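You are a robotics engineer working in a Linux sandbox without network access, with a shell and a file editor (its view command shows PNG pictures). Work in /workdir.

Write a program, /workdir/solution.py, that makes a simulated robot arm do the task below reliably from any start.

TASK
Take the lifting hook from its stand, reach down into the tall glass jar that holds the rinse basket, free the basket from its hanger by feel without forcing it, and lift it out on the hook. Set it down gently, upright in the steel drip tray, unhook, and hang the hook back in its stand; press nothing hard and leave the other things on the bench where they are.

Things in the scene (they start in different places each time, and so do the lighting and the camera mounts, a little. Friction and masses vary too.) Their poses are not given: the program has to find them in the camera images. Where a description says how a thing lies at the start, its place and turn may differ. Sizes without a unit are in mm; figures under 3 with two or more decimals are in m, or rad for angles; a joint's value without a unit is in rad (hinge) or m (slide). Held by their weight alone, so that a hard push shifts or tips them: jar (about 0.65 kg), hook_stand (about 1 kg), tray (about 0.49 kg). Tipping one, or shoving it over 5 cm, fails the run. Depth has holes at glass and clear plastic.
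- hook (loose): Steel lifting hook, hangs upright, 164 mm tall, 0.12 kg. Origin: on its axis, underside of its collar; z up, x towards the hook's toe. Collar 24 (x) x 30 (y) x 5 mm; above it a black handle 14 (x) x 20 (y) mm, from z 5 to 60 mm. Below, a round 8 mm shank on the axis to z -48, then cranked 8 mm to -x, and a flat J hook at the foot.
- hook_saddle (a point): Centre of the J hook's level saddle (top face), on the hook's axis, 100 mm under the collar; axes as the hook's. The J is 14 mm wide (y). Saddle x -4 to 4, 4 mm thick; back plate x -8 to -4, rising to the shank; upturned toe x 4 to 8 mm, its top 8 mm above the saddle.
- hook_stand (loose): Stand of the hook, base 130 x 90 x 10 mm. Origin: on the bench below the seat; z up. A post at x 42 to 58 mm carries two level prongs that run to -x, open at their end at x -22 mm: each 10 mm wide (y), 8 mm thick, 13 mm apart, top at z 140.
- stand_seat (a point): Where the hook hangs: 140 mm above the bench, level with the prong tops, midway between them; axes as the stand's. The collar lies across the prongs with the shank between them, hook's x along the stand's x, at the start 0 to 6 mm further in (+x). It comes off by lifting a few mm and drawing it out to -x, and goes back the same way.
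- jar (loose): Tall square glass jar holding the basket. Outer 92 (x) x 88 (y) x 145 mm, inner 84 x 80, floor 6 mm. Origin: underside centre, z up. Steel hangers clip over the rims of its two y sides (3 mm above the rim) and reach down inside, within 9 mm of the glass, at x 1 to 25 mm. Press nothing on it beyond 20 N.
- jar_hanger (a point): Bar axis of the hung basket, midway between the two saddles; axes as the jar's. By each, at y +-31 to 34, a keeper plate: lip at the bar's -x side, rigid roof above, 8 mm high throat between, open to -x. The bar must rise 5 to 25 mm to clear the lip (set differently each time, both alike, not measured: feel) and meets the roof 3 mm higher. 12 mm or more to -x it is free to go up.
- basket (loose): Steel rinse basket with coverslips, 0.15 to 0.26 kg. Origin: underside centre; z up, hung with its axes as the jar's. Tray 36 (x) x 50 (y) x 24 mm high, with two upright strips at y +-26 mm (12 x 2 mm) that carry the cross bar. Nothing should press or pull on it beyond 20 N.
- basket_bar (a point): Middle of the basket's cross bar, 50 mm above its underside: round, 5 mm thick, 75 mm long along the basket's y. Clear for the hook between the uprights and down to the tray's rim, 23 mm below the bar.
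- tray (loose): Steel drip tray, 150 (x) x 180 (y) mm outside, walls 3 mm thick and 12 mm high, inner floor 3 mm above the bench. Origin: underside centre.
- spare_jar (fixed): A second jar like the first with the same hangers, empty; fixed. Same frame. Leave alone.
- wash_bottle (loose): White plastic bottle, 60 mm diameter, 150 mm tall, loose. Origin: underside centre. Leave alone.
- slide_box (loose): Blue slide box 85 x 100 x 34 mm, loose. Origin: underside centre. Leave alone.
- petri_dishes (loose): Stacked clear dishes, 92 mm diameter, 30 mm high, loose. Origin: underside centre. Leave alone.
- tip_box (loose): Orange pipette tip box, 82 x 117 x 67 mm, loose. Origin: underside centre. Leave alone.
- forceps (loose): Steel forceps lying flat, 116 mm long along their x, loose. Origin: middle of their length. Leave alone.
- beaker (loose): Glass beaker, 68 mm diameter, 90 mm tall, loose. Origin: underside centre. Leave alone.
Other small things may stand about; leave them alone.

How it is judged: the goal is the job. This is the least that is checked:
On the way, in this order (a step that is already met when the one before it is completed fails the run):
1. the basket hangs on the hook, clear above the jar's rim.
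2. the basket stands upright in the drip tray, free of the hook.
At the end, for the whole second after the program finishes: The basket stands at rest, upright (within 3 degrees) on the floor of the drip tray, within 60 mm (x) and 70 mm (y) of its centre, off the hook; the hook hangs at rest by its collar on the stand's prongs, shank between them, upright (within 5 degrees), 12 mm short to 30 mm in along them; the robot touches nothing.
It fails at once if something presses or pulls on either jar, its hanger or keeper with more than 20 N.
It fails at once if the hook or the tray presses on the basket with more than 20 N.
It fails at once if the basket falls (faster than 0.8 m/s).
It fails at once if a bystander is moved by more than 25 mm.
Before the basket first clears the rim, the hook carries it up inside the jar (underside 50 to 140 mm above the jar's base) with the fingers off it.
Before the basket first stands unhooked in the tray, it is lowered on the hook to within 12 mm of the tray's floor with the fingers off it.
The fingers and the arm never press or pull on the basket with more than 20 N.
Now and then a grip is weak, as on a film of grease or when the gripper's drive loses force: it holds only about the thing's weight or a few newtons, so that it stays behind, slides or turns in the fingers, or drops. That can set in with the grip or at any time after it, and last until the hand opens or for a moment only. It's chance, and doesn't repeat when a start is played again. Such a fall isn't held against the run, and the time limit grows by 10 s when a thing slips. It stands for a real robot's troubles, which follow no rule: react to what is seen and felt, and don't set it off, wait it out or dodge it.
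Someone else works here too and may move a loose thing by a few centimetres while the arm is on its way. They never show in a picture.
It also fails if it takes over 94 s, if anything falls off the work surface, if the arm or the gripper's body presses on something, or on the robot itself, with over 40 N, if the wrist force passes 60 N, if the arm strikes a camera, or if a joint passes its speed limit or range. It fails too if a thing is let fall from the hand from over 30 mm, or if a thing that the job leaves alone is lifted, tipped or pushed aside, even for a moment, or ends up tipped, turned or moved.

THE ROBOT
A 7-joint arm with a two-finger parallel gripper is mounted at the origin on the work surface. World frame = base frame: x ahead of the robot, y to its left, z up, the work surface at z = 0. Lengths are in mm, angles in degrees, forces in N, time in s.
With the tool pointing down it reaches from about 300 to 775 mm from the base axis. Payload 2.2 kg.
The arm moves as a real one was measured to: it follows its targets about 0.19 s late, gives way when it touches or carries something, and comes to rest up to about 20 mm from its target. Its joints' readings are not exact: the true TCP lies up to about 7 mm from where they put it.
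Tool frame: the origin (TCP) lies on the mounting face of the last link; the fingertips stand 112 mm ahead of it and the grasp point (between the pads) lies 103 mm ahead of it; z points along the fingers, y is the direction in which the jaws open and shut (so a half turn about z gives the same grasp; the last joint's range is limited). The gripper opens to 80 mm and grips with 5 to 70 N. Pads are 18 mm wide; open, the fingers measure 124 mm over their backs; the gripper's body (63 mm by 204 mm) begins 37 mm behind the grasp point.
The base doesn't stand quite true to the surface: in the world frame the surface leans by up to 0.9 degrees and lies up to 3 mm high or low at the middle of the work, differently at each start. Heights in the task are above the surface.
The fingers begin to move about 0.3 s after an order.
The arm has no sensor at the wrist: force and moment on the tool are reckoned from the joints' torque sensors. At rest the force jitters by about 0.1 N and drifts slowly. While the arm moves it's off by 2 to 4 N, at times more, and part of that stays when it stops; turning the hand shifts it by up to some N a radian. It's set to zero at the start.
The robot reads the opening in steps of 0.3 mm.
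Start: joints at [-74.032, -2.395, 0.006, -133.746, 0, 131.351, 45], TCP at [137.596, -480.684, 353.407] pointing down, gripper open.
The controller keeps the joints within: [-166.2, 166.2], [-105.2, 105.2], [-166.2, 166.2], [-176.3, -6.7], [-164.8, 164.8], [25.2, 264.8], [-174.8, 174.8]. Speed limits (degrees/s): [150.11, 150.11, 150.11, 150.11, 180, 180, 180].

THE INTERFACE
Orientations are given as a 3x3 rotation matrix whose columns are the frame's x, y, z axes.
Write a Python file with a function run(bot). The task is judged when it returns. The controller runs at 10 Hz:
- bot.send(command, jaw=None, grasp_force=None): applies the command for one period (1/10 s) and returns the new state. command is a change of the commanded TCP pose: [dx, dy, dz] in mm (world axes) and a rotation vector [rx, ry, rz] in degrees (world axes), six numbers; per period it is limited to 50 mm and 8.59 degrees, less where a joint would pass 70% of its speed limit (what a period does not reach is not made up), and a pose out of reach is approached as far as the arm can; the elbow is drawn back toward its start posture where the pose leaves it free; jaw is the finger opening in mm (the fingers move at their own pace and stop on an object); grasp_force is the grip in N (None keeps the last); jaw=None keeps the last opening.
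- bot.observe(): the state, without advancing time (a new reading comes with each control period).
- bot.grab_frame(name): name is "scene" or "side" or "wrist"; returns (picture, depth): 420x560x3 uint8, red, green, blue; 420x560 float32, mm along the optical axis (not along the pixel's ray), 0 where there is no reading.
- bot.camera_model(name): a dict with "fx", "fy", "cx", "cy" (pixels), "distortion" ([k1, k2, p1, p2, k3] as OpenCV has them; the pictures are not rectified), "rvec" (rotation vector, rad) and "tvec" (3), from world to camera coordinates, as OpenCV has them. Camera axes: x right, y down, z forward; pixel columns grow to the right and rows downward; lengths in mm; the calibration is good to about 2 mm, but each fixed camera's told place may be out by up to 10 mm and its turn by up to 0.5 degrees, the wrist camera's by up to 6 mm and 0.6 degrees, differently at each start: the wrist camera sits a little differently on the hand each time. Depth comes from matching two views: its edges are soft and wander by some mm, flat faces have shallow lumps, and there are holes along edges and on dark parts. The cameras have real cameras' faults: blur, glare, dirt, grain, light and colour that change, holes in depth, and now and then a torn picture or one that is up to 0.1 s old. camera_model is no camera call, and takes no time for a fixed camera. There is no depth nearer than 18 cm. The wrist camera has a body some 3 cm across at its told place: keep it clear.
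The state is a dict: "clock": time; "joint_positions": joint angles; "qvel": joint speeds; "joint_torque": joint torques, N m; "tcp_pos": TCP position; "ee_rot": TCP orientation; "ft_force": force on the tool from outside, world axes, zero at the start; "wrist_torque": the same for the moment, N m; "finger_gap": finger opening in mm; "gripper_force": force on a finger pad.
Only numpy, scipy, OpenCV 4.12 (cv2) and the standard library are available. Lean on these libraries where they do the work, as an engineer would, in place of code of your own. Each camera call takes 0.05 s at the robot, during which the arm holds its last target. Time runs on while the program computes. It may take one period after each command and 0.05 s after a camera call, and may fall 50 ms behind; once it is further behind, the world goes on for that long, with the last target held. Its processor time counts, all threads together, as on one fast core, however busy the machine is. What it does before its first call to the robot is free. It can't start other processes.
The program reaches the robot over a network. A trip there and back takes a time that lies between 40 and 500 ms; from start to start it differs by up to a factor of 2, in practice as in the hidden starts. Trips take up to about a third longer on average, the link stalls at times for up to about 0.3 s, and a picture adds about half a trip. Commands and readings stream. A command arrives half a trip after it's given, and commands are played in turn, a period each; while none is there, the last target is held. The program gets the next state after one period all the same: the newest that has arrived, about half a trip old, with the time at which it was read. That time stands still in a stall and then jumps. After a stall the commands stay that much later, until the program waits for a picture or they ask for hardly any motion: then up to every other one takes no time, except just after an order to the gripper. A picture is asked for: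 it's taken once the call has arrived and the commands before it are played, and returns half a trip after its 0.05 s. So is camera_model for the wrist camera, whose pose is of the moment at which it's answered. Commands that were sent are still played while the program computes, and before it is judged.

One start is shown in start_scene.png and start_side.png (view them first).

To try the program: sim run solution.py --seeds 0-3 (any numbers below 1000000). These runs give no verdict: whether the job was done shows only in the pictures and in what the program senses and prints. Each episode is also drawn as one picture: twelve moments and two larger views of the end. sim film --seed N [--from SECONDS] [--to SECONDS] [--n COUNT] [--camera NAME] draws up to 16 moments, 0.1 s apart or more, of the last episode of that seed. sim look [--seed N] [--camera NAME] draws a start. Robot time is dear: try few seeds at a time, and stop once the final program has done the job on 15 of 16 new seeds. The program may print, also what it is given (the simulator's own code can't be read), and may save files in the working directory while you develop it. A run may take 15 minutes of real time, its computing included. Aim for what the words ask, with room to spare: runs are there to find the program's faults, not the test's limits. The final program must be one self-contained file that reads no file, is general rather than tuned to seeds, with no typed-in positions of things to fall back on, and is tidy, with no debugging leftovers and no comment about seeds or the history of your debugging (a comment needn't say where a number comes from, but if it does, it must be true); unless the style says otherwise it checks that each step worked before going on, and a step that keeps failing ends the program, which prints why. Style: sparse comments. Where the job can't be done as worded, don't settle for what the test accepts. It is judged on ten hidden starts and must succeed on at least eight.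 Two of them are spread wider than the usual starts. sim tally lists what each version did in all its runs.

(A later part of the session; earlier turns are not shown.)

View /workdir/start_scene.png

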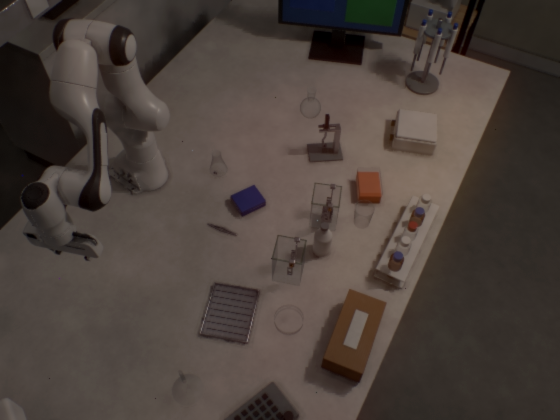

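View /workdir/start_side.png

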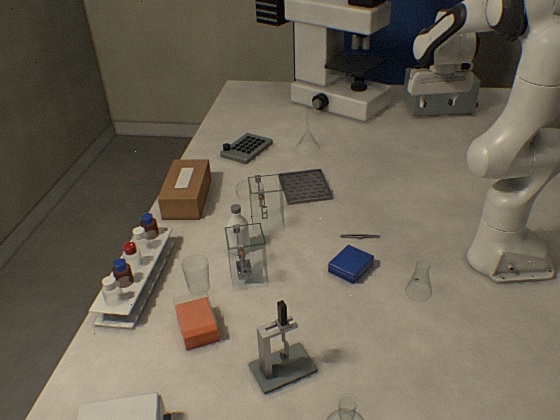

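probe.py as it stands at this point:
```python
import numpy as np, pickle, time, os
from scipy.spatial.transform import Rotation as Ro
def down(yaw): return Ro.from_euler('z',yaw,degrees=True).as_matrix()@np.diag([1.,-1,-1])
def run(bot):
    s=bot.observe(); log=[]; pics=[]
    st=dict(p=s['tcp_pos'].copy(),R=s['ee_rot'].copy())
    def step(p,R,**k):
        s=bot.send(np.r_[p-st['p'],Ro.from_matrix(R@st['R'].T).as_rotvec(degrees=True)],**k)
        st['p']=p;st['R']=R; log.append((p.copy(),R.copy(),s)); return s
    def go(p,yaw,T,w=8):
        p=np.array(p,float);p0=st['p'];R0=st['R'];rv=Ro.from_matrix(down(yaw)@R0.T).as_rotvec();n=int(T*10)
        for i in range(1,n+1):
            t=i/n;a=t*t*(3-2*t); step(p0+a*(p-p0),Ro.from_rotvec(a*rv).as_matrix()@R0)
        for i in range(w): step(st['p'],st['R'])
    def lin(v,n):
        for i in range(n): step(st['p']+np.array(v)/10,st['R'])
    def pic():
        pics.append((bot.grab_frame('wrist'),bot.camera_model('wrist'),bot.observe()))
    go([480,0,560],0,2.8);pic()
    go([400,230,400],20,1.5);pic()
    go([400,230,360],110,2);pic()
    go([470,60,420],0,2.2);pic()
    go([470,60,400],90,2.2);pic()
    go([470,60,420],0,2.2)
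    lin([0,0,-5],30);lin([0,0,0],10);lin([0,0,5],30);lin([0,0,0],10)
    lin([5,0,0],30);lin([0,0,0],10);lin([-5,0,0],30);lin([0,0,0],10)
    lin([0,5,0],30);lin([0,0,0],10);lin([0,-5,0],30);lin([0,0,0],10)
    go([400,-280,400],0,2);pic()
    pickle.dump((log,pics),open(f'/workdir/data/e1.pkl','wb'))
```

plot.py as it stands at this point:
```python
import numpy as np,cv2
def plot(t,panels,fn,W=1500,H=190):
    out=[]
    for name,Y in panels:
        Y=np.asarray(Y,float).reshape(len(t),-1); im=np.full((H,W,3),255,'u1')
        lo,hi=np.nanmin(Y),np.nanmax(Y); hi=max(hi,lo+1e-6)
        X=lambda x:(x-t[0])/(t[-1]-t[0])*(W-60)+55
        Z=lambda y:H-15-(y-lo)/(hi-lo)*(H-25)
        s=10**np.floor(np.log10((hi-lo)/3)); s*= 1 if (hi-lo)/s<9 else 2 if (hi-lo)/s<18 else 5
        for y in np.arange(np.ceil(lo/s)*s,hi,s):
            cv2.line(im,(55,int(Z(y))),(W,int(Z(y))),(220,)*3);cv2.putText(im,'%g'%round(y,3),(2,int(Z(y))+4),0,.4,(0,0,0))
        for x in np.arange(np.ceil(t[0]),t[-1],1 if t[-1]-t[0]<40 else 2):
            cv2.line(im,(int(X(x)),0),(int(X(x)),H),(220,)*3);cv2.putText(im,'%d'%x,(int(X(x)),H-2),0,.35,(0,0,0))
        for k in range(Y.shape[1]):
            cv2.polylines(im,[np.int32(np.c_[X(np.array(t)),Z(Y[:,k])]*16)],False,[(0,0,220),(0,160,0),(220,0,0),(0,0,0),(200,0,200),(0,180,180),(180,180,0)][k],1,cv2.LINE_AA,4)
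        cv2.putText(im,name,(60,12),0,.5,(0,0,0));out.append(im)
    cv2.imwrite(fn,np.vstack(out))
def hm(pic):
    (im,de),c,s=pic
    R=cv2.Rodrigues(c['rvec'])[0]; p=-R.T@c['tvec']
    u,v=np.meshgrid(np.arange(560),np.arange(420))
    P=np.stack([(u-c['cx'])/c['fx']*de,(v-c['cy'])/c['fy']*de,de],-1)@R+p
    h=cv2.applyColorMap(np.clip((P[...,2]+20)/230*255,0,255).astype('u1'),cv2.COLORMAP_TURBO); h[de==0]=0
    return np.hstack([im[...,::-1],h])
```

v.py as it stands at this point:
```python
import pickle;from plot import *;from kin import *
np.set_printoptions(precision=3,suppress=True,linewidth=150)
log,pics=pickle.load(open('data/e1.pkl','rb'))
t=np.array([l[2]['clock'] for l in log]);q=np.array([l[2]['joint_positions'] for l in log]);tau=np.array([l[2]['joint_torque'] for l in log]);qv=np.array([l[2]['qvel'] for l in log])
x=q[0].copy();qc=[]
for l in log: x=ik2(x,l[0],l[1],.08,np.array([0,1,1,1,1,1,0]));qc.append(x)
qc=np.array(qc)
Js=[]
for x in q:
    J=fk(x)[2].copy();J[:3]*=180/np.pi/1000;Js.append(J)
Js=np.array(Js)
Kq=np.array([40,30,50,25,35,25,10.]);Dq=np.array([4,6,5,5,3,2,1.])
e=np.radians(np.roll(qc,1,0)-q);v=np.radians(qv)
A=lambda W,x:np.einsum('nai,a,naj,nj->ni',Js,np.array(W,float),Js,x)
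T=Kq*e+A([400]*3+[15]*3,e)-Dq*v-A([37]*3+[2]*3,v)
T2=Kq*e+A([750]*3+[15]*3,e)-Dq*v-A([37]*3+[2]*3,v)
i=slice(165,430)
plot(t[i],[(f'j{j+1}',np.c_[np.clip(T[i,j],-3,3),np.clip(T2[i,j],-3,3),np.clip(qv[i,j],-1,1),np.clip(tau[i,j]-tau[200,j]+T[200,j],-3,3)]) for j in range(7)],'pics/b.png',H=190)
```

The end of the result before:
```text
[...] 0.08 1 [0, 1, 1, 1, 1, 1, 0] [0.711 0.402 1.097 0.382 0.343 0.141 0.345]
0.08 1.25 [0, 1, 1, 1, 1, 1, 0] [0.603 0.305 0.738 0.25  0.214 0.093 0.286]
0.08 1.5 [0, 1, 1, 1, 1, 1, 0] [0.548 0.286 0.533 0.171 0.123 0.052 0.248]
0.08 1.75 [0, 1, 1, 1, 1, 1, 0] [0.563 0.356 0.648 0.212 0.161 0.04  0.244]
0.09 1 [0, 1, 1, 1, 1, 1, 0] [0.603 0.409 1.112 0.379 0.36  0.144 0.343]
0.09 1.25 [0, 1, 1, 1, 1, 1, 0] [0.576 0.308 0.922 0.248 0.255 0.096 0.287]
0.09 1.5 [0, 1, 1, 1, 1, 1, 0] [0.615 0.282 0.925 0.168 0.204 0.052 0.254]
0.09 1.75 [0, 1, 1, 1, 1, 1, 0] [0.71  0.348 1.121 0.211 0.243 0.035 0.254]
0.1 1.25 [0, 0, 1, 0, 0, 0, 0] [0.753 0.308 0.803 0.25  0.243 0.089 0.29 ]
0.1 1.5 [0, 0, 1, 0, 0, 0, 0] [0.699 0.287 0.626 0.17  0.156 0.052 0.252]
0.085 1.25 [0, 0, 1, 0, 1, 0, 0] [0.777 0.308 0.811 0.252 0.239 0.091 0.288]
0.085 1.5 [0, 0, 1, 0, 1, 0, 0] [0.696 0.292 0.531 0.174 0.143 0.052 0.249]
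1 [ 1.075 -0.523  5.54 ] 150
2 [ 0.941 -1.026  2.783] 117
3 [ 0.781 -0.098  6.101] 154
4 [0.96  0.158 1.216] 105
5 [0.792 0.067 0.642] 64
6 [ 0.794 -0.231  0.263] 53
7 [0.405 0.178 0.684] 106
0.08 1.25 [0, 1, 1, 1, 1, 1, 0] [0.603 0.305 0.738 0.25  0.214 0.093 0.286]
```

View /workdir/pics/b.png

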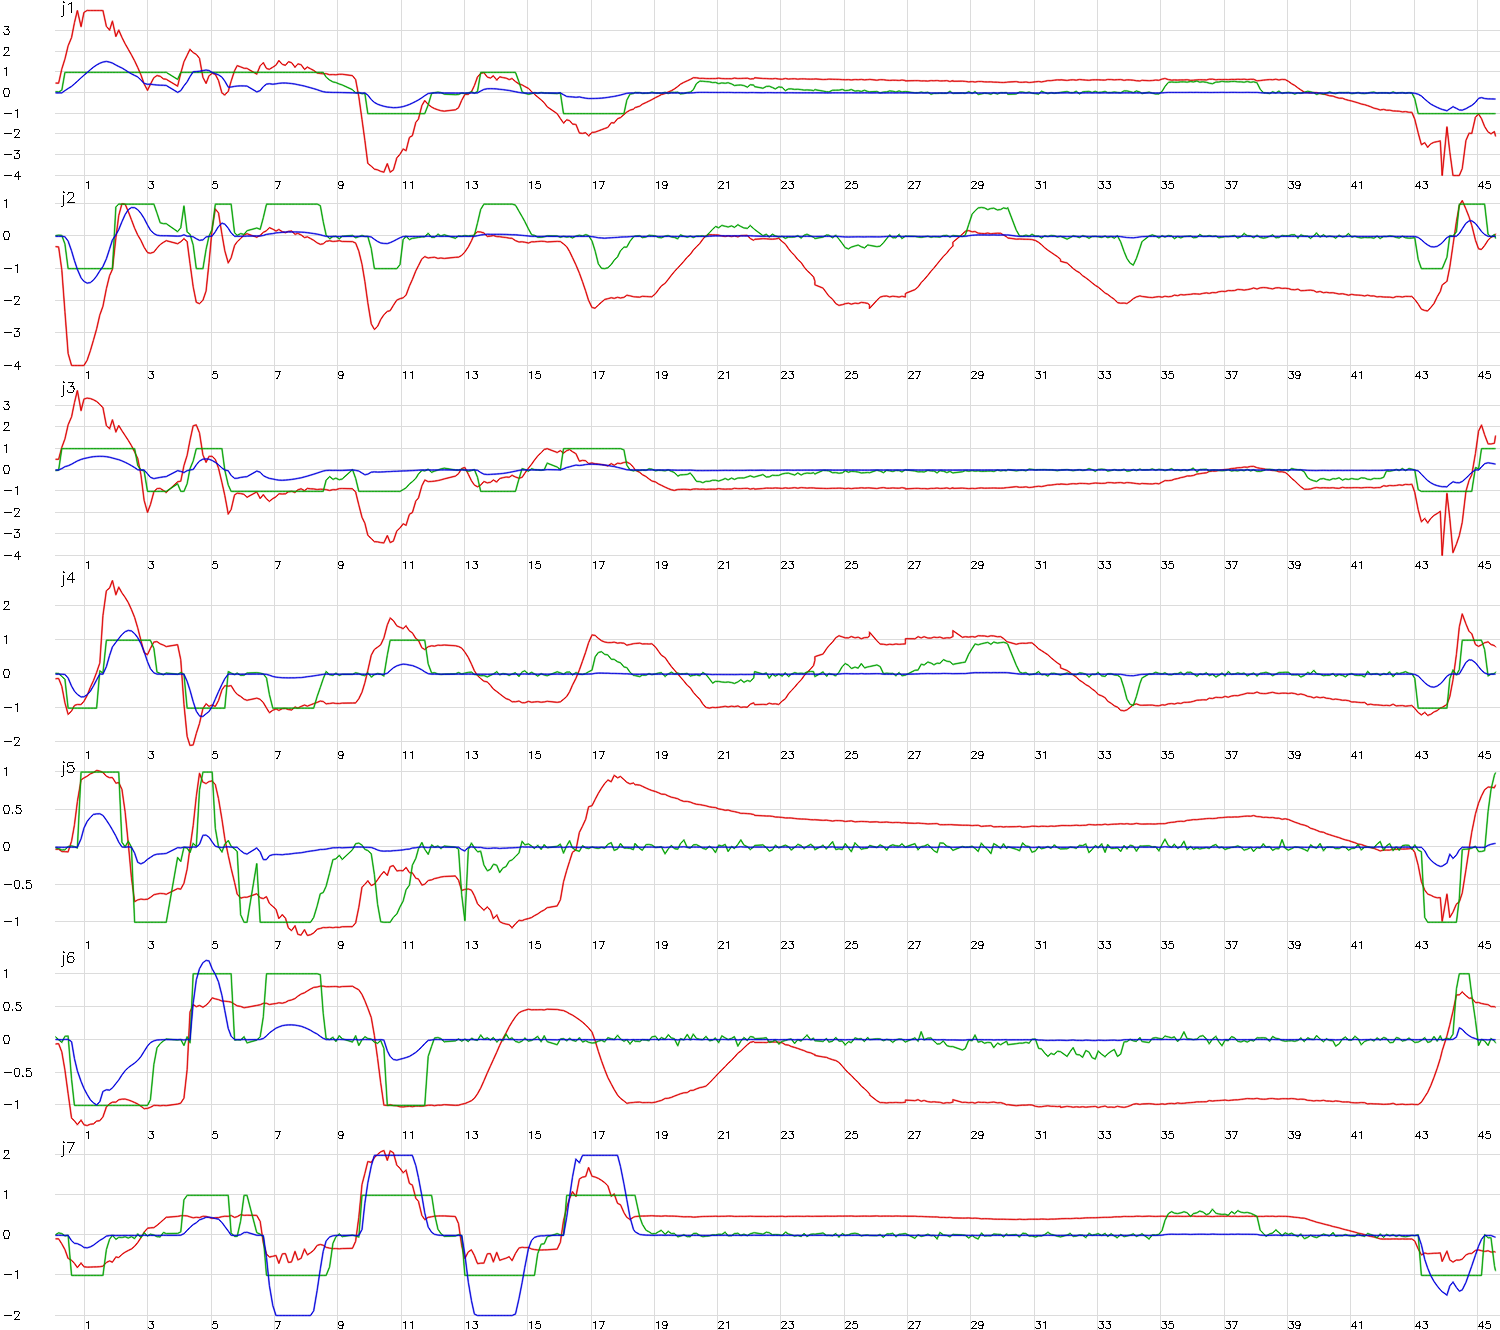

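```bash
cd /workdir; mkdir -p src; cat > src/a_head.py <<'E'
"""Lift the rinse basket out of its jar with the hook, stand it in the tray, hang the hook up.

Lengths in mm, angles in rad, poses as 4x4 matrices in the robot's base frame.
"""
from collections import deque

import cv2
import numpy as np
from scipy.optimize import brentq, least_squares
from scipy.spatial.transform import Rotation

cv2.setNumThreads(1)

DT = 0.1


class Failure(Exception):
    """A step did not work."""


def pose(xyz=(0, 0, 0), yaw=0.0, rotvec=None):
    T = np.eye(4)
    T[:3, :3] = cv2.Rodrigues(np.array((0, 0, yaw) if rotvec is None else rotvec, float))[0]
    T[:3, 3] = xyz
    return T


def shift(x=0.0, y=0.0, z=0.0):
    return pose((x, y, z))


def inv(T):
    return np.linalg.inv(T)


def apply(T, points):
    return np.asarray(points, float) @ T[:3, :3].T + T[:3, 3]


def yaw_of(T):
    return np.arctan2(T[1, 0], T[0, 0])


def diff(A, B):
    """Shift and rotation vector that take B to A."""
    return np.r_[A[:3, 3] - B[:3, 3], Rotation.from_matrix(A[:3, :3] @ B[:3, :3].T).as_rotvec()]


def moved(T, twist):
    M = pose(rotvec=twist[3:]) @ T
    M[:3, 3] = T[:3, 3] + twist[:3]
    return M


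E
cat > src/b_arm.py <<'E'
# ---------------------------------------------------------------- motion

LINKS = [(0, 333, 0), (0, 0, -1), (0, 316, 1), (82.5, 0, 1), (-82.5, 384, -1), (0, 0, 1), (88, 107, 1)]
JOINT_STIFFNESS = np.diag([40.0, 30, 50, 25, 35, 25, 10])
JOINT_DAMPING = np.array([4.0, 6, 5, 5, 3, 2, 1])
TOOL_STIFFNESS = np.diag([400e-6] * 3 + [15.0] * 3)
FRICTION = np.array([0.85, 0.93, 0.62, 0.90, 0.78, 0.74, 0.38])
TORQUE_BIAS = np.array([-0.15, -1.0, -0.25, 0.03, 0.0, -0.22, 0.07])
STICK_BAND = np.radians([0.03, 0.02, 0.03, 0.02, 0.08, 0.06, 0.08])
ELBOW_PULL = 0.08 * np.array([0, 1, 1, 1, 1, 1, 0])


def kinematics(q):
    """TCP pose and Jacobian."""
    T, axes, origins = np.eye(4), [], []
    for (a, d, sa), angle in zip(LINKS, q):
        c, s, ca = np.cos(angle), np.sin(angle), 1 - abs(sa)
        T = T @ np.array([[c, -s, 0, a], [s * ca, c * ca, -sa, -d * sa],
                          [s * sa, c * sa, ca, d * ca], [0, 0, 0, 1]])
        axes.append(T[:3, 2])
        origins.append(T[:3, 3])
    axes = np.array(axes)
    return T @ pose(yaw=-np.pi / 4), np.vstack([np.cross(axes, T[:3, 3] - origins).T, axes.T])


class Arm:
    """Follows a reference pose, offsetting the soft controller's target to cancel joint friction."""

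    def __init__(self, bot):
        self.bot = bot
        self.read(bot.observe())
        self.q_rest = self.q.copy()
        self.q_target = self.q.copy()
        self.ref = self.tcp.copy()
        self.target = self.tcp.copy()
        self.model = deque([self.tcp.copy()] * 3, maxlen=3)
        self.trim = np.zeros(6)
        self.lag = np.zeros(6)
        self.load = 0.0
        self.jaw, self.grip = 80.0, 20.0

    def read(self, state):
        self.state = state
        self.clock = state["clock"]
        self.q = np.radians(state["joint_positions"])
        self.tcp, self.jacobian = kinematics(self.q)

    def friction_offset(self, wanted):
        J = self.jacobian
        give = np.linalg.inv(JOINT_STIFFNESS + J.T @ TOOL_STIFFNESS @ J)
        null = np.linalg.svd(J)[2][-1]
        dq = np.linalg.pinv(J) @ wanted
        steady = TORQUE_BIAS + J[2] * self.load * 1e-3
        elbow_lag = null @ (self.q_target - self.q)

        def torque(elbow):
            return steady + FRICTION * np.clip((dq + elbow * null) / STICK_BAND, -1, 1)

        elbow = brentq(lambda e: null @ give @ torque(e) + e - elbow_lag, -2, 2, xtol=1e-6)
        return J @ give @ torque(elbow)

    def step(self, ref=None, stiff=(1, 1, 1)):
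        """One period. Errors along the world axes that are not `stiff` are left to the spring."""
        if ref is not None:
            self.ref = ref
        advance = 0.6 * diff(self.ref, self.model[-1])
        self.model.append(moved(self.model[-1], advance))
        pace = np.linalg.norm(advance * [1, 1, 1, 250, 250, 250]) / DT
        gain = 0.16 / (1 + (pace / 25) ** 2) * np.r_[stiff, 1, 1, 1]
        limit = np.array([2, 2, 2, 0.01, 0.01, 0.01])
        self.trim = np.clip(self.trim + gain * np.clip(self.lag, -limit, limit), -5 * limit, 5 * limit)
        offset = self.friction_offset(3 * advance + self.lag / (1 + (pace / 25) ** 2))
        command = diff(moved(self.ref, offset + self.trim), self.target)
        command /= max(1, np.linalg.norm(command[:3]) / 49, np.linalg.norm(command[3:]) / 0.145)
        self.target = moved(self.target, command)
        self.follow_elbow()
        clock = self.clock
        self.read(self.bot.send(np.r_[command[:3], np.degrees(command[3:])],
                                jaw=self.jaw, grasp_force=self.grip))
        self.fresh = self.clock > clock
        self.lag = diff(self.model[-2], self.tcp) if self.fresh else np.zeros(6)
        LOG.append((self.ref.copy(), self.target.copy(), self.state, self.lag.copy(), self.trim.copy(), self.q_target.copy()))  # DEV

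    def follow_elbow(self):
        """Track the controller's joint target, whose elbow drifts back to the start posture."""
        for pull in (ELBOW_PULL, 0):
            T, J = kinematics(self.q_target)
            drift = pull * (self.q_rest - self.q_target)
            self.q_target = self.q_target + drift + np.linalg.pinv(J) @ (diff(self.target, T) - J @ drift)

    def path(self, goal, speed):
        start, twist = self.ref, diff(goal, self.ref)
        distance = np.linalg.norm(twist[:3])
        seconds = max(distance / speed, np.linalg.norm(twist[3:]) / 0.8, np.sqrt(distance / 170))
        n = max(1, int(np.ceil(seconds / DT)))
        return [moved(start, twist * t * t * (3 - 2 * t)) for t in np.arange(1, n + 1) / n]

    def move(self, goal, speed=250):
        for ref in self.path(goal, speed):
            self.step(ref)

    def wait(self, seconds):
        for _ in range(round(seconds / DT)):
            self.step()


E
cat > probe_tail.py <<'E'
import pickle,os
LOG=[];PICS=[]
FLIP=np.diag([1.,-1,-1,1])
def run(bot):
    a=Arm(bot)
    def pic(n='wrist'): PICS.append((bot.grab_frame(n),bot.camera_model(n),bot.observe()))
    pic()
    a.move(pose((450,0,660))@FLIP@pose(rotvec=(0,.2,0)),280);a.wait(.4);pic()
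    a.move(pose((420,230,400),.3)@FLIP);a.wait(1);pic()
    if TEST:
      a.move(pose((500,0,400),-.3)@FLIP);a.wait(1);pic()
      a.move(a.ref@shift(z=90),70);a.wait(1)
      a.move(a.ref@shift(x=14),12);a.wait(1)
      for i in range(25):a.step(a.ref@shift(z=-1))
      a.wait(1)
      a.move(a.ref@shift(x=-16),12);a.wait(1)
      a.move(a.ref@shift(y=3),12);a.wait(1)
      a.move(a.ref@shift(y=-3),12);a.wait(1)
    k=0
    while 1:
        try: f=open(f'/workdir/data/o{k}.pkl','xb');break
        except FileExistsError:k+=1
    pickle.dump((LOG,PICS),f);f.close();print(k)
E
(cat src/a_head.py src/b_arm.py probe_tail.py; echo TEST=1) > probe.py; sim run probe.py --seeds 1-2
cat > pl.py <<'E'
import pickle,sys;from plot import *
from scipy.spatial.transform import Rotation as Ro
d=pickle.load(open(sys.argv[1],'rb'));L=d[0]
t=np.array([l[2]['clock'] for l in L]);m=(t>float(sys.argv[2]))&(t<float(sys.argv[3]));L=[l for l,k in zip(L,m) if k];t=t[m]
tip=lambda T:T[:3,3]+T[:3,2]*233
ref=np.array([tip(l[0]) for l in L]);p=np.array([l[2]['tcp_pos']+233*l[2]['ee_rot'][:,2] for l in L]);lag=np.array([l[3] for l in L]);tr=np.array([l[4] for l in L]);f=np.array([l[2]['ft_force'] for l in L])
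lt=lag[:,:3]+np.cross(lag[:,3:],[0,0,-233])
plot(t,[('tip',np.clip(np.c_[p-ref[len(t)//2]],-40,40)),('tip lag',np.clip(lt,-7,7)),('rot lag',np.clip(np.degrees(lag[:,3:]),-1,1)),('trim',np.c_[tr[:,:3],tr[:,3:]*233]),('f',f-f[len(t)//2]),('gap,F',[[l[2]['finger_gap'],l[2]['gripper_force']] for l in L])],sys.argv[4] if len(sys.argv)>4 else 'pics/b.png',H=180)
E
python3 pl.py data/o0.pkl 0 99;python3 pl.py data/o1.pkl 0 99 pics/c.png
```

View /workdir/pics/b.png

View /workdir/pics/c.png

```text
seed 1: ran (22.54 s)
  peaks (forces smoothed over 0.04 s; joint_speed as a share of its limit): {'wrist_N': 1.19, 'joint_speed': 0.26}
  printed:
    0
seed 2: ran (23.08 s)
  peaks (forces smoothed over 0.04 s; joint_speed as a share of its limit): {'wrist_N': 1.21, 'joint_speed': 0.26}
  printed:
    1
seed 1 drawn, picture: /workdir/pics/film_5_1.png
seed 2 drawn, picture: /workdir/pics/film_5_2.png
2 run
```

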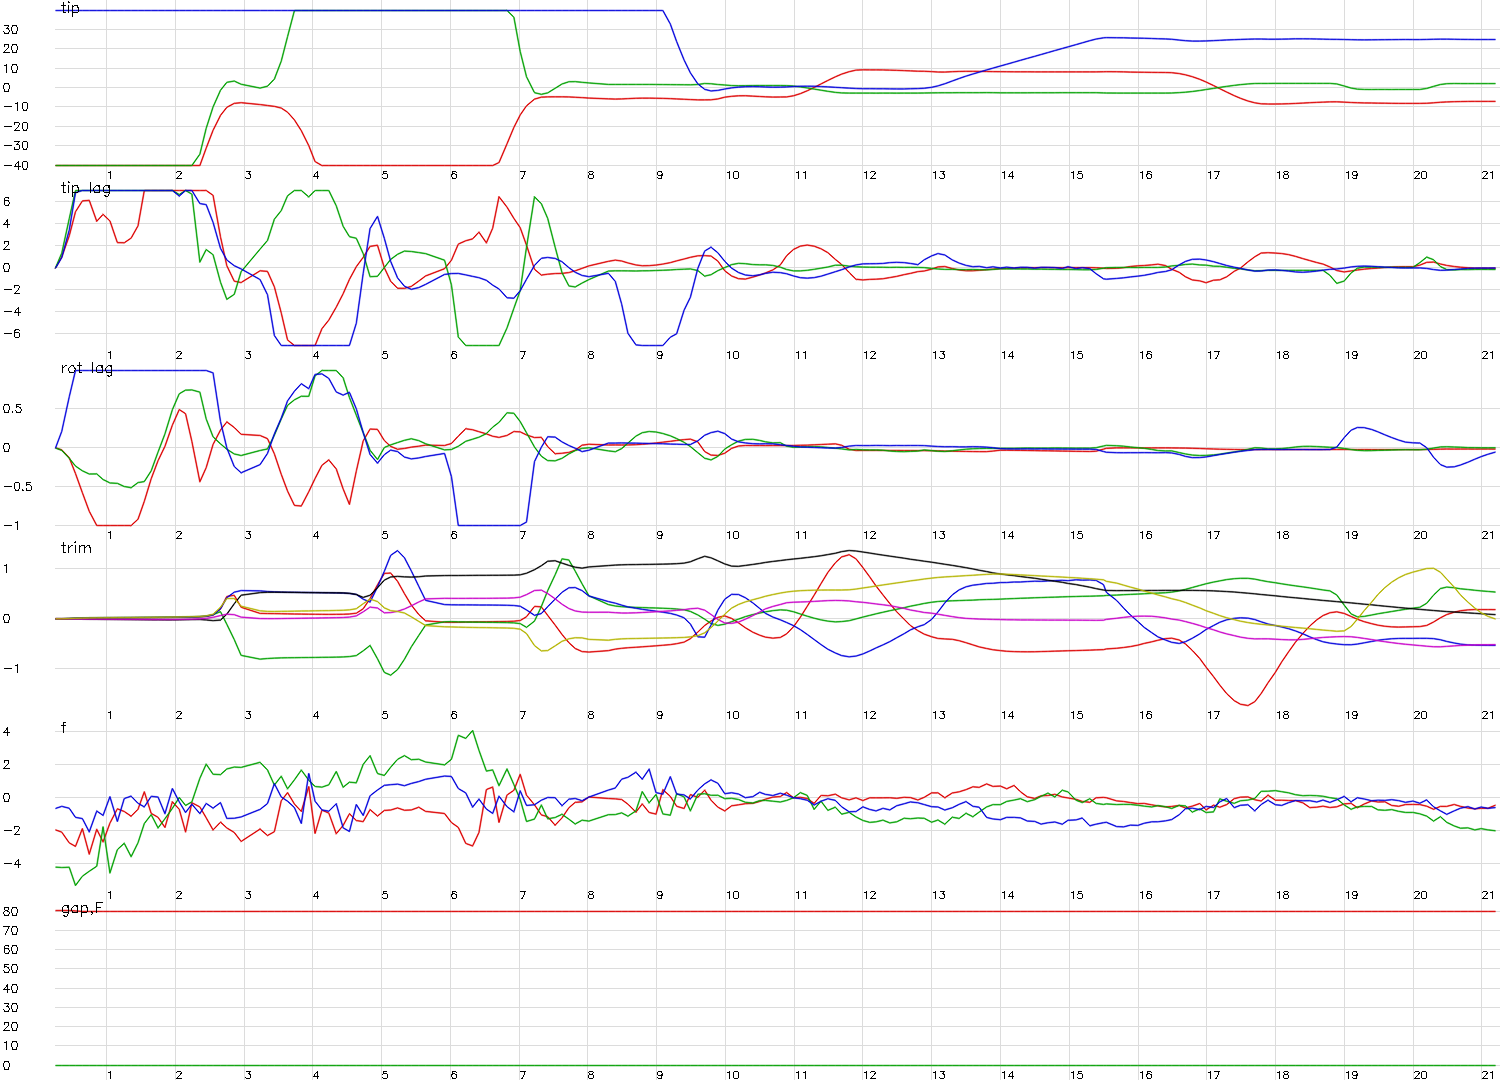

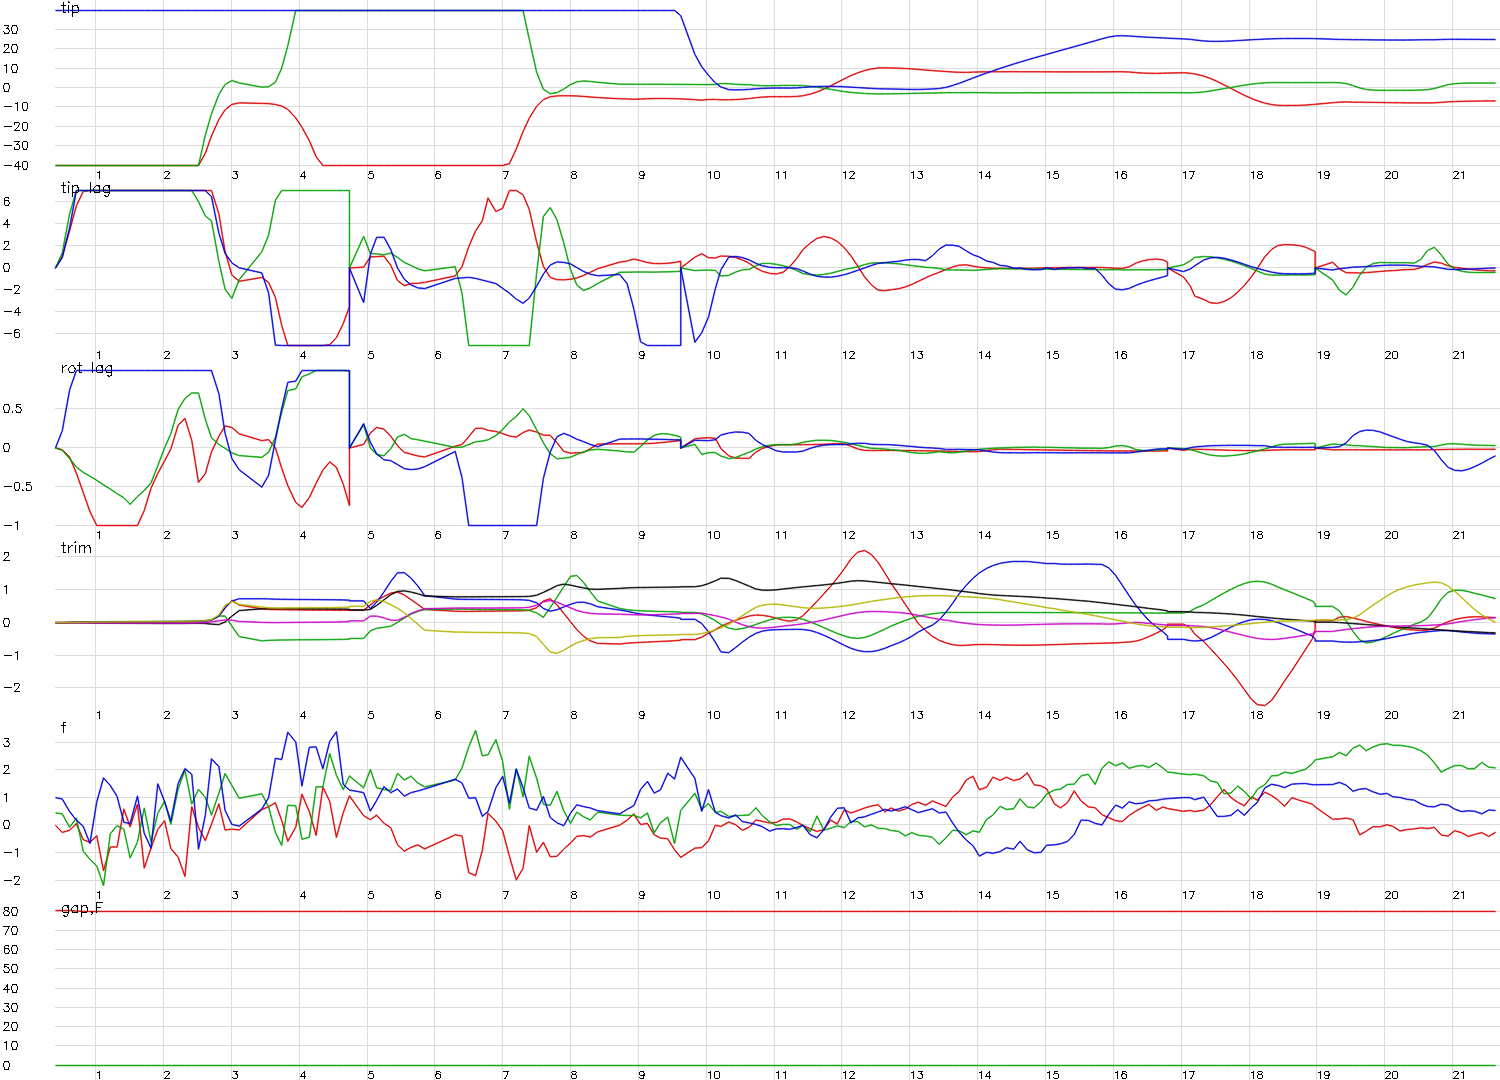

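```bash
cd /workdir; cat > v.py <<'E'
import pickle;from plot import *
for k in (0,1):
    L,P=pickle.load(open(f'data/o{k}.pkl','rb'))
    cv2.imwrite(f'pics/{"ac"[k]}.png',np.vstack([hm(x) for x in P[1:]]))
    print([p[2]['clock'] for p in P])
for s in range(3): pass
E
python3 v.py; for s in 10 11 12 13 14 15 16 17 18 19 20 21; do sim look --seed $s >/dev/null; done; python3 -c "
import cv2,numpy as np
I=[cv2.imread(f'pics/look_{s}.png')[60:380,140:460] for s in range(10,22)]
cv2.imwrite('pics/b.png',np.vstack([np.hstack(I[i:i+4]) for i in (0,4,8)]))"
```

View /workdir/pics/a.png

View /workdir/pics/c.png

View /workdir/pics/b.png

```text
[0.1417, 3.125, 5.8167, 8.1917]
[0.3, 3.3417, 6.1833, 8.625]
[ WARN:0@0.054] global loadsave.cpp:275 findDecoder imread_('pics/look_16.png'): can't open/read file: check file path/integrity
Traceback (most recent call last):
  File "<string>", line 3, in <module>
    I=[cv2.imread(f'pics/look_{s}.png')[60:380,140:460] for s in range(10,22)]
       ~~~~~~~~~~~~~~~~~~~~~~~~~~~~~~~~^^^^^^^^^^^^^^^^
TypeError: 'NoneType' object is not subscriptable
```

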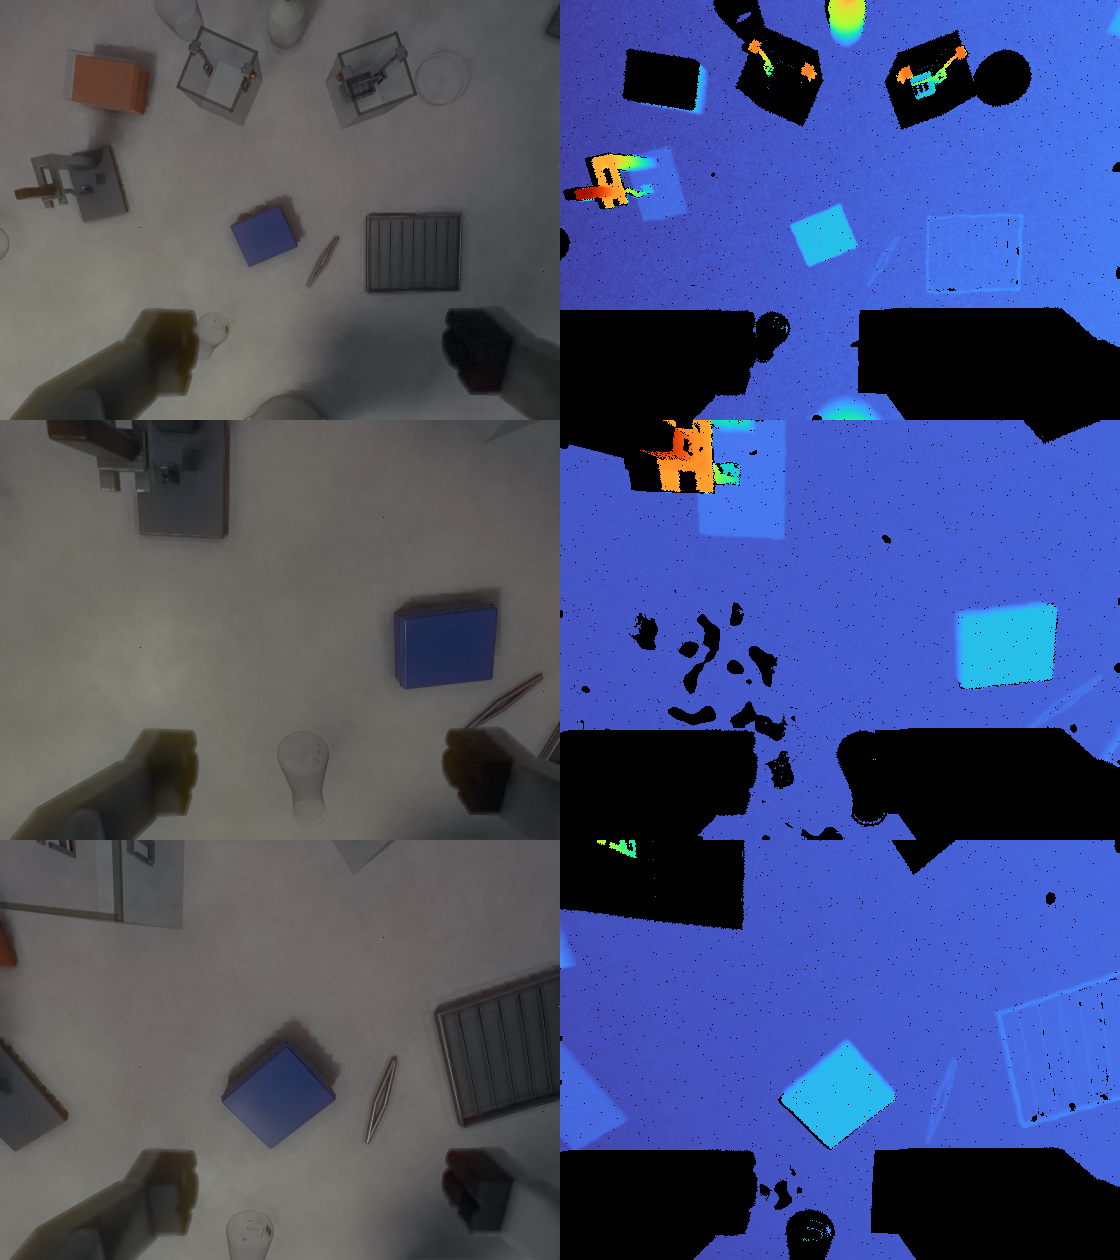

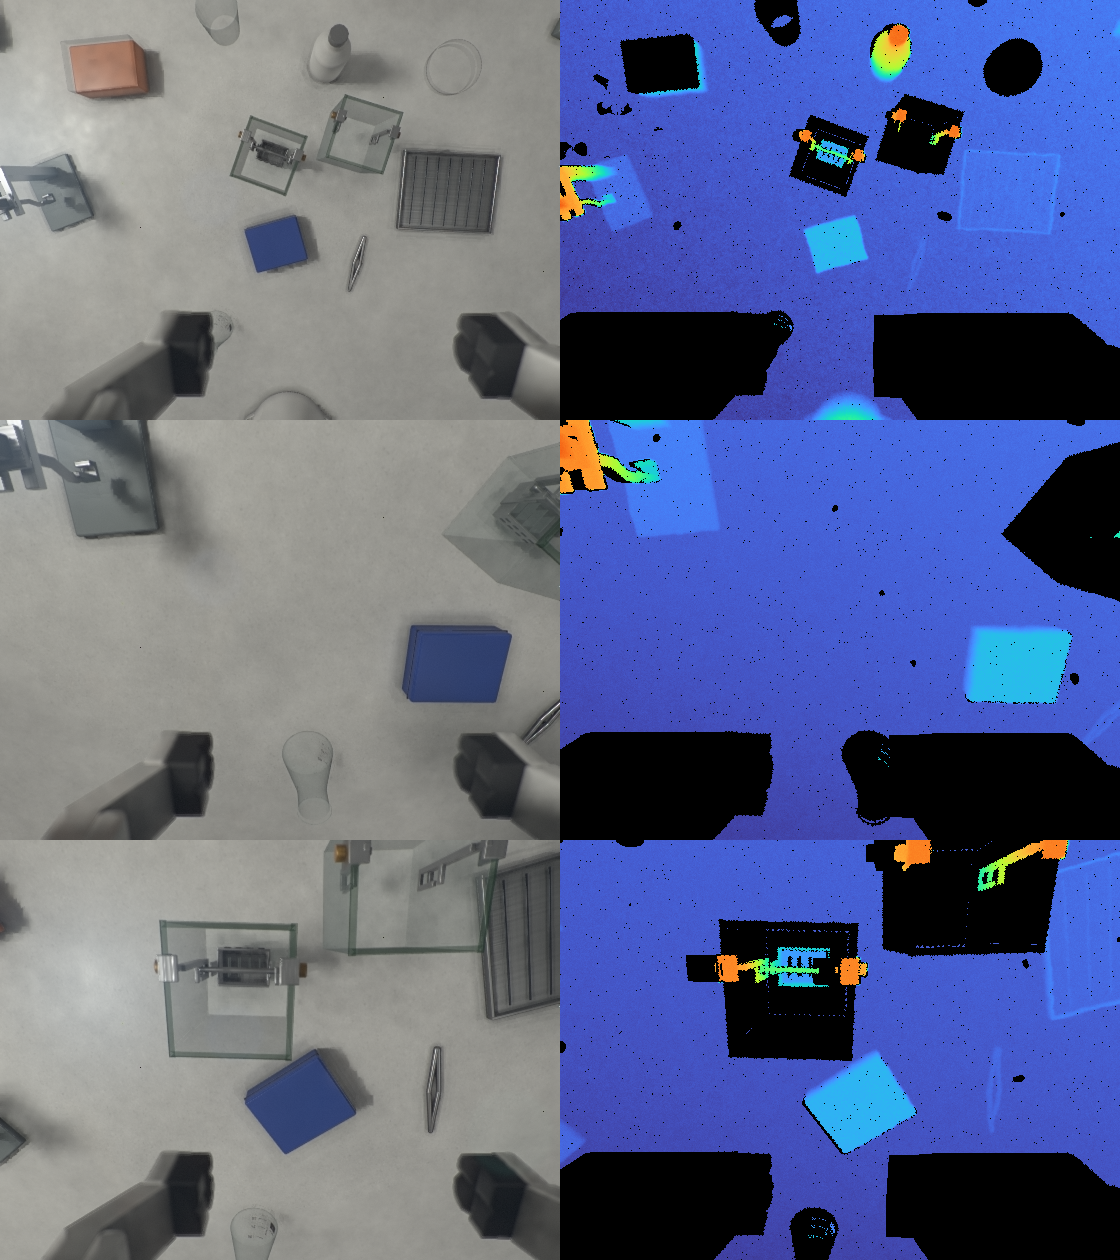

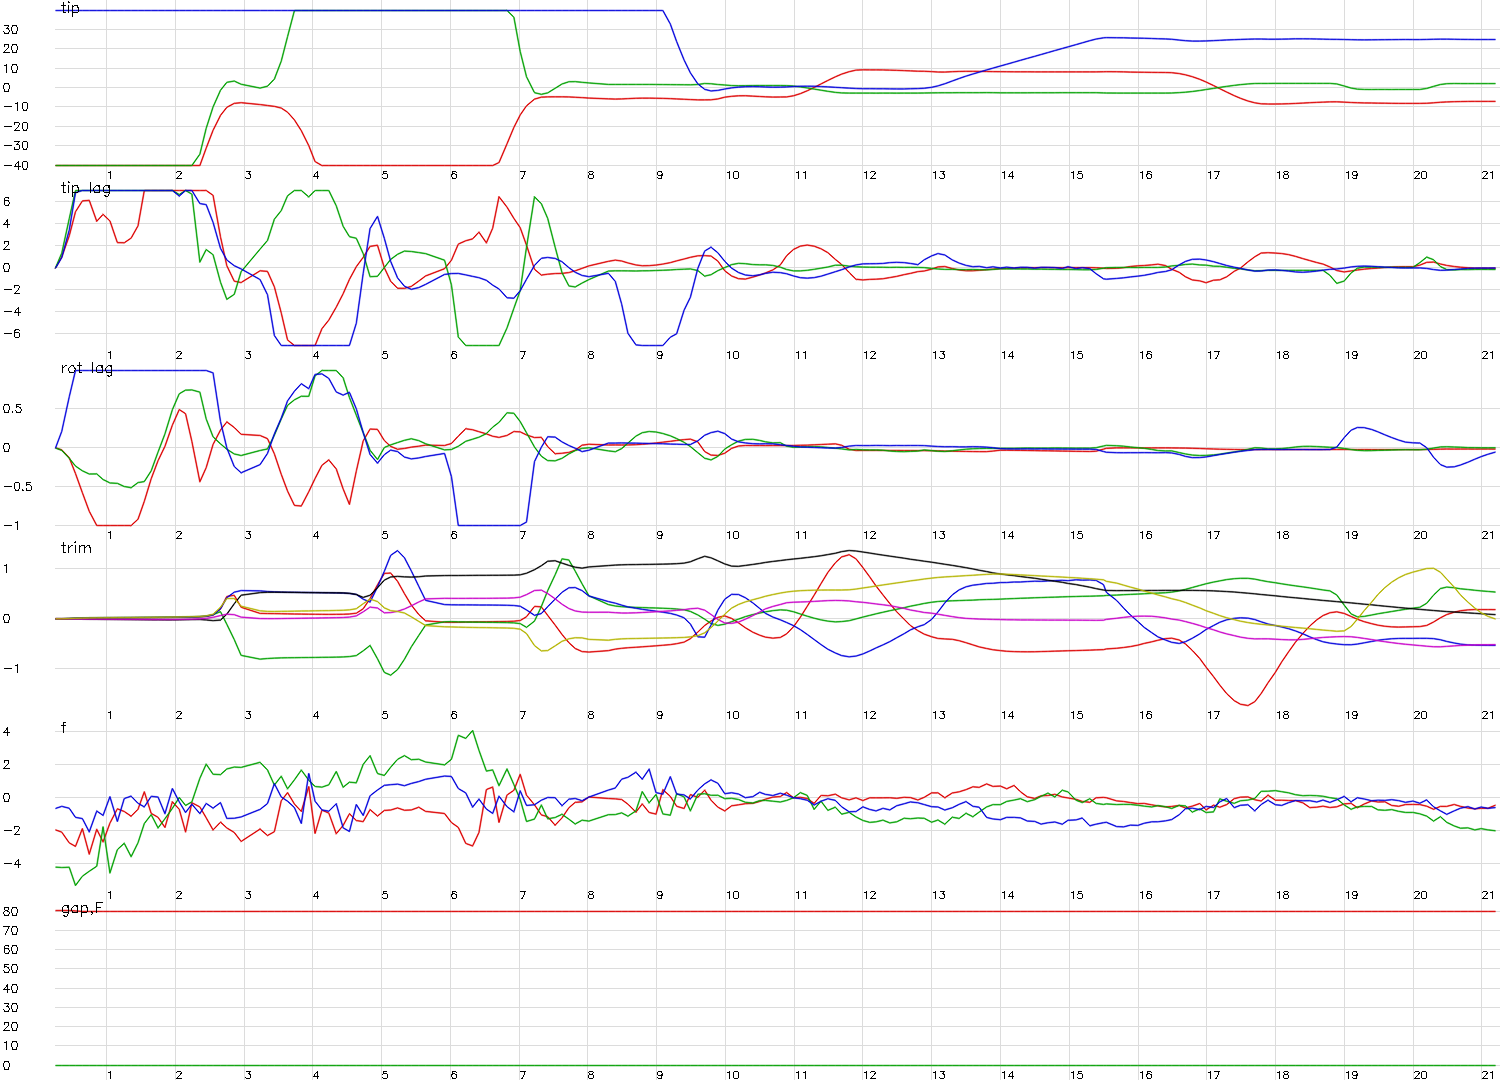

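```bash
cd /workdir; ls pics; sim look --seed 16; python3 -c "
import cv2,numpy as np,glob
I=[cv2.imread(f)[60:380,140:460] for f in sorted(glob.glob('pics/look_1?.png'))]
print(len(I));I=(I+I)[:12]
cv2.imwrite('pics/b.png',np.vstack([np.hstack(I[i:i+4]) for i in (0,4,8)]))"
```

View /workdir/pics/b.png

```text
a.png
b.png
c.png
film_3_0.png
film_5_1.png
film_5_2.png
look_1.png
look_10.png
look_11.png
look_12.png
look_13.png
look_14.png
look_15.png
look_2.png
look_3.png
look_4.png
look_5.png
look_6.png
look_7.png
look_8.png
look_9.png
picture: /workdir/pics/look_16.png
7
```

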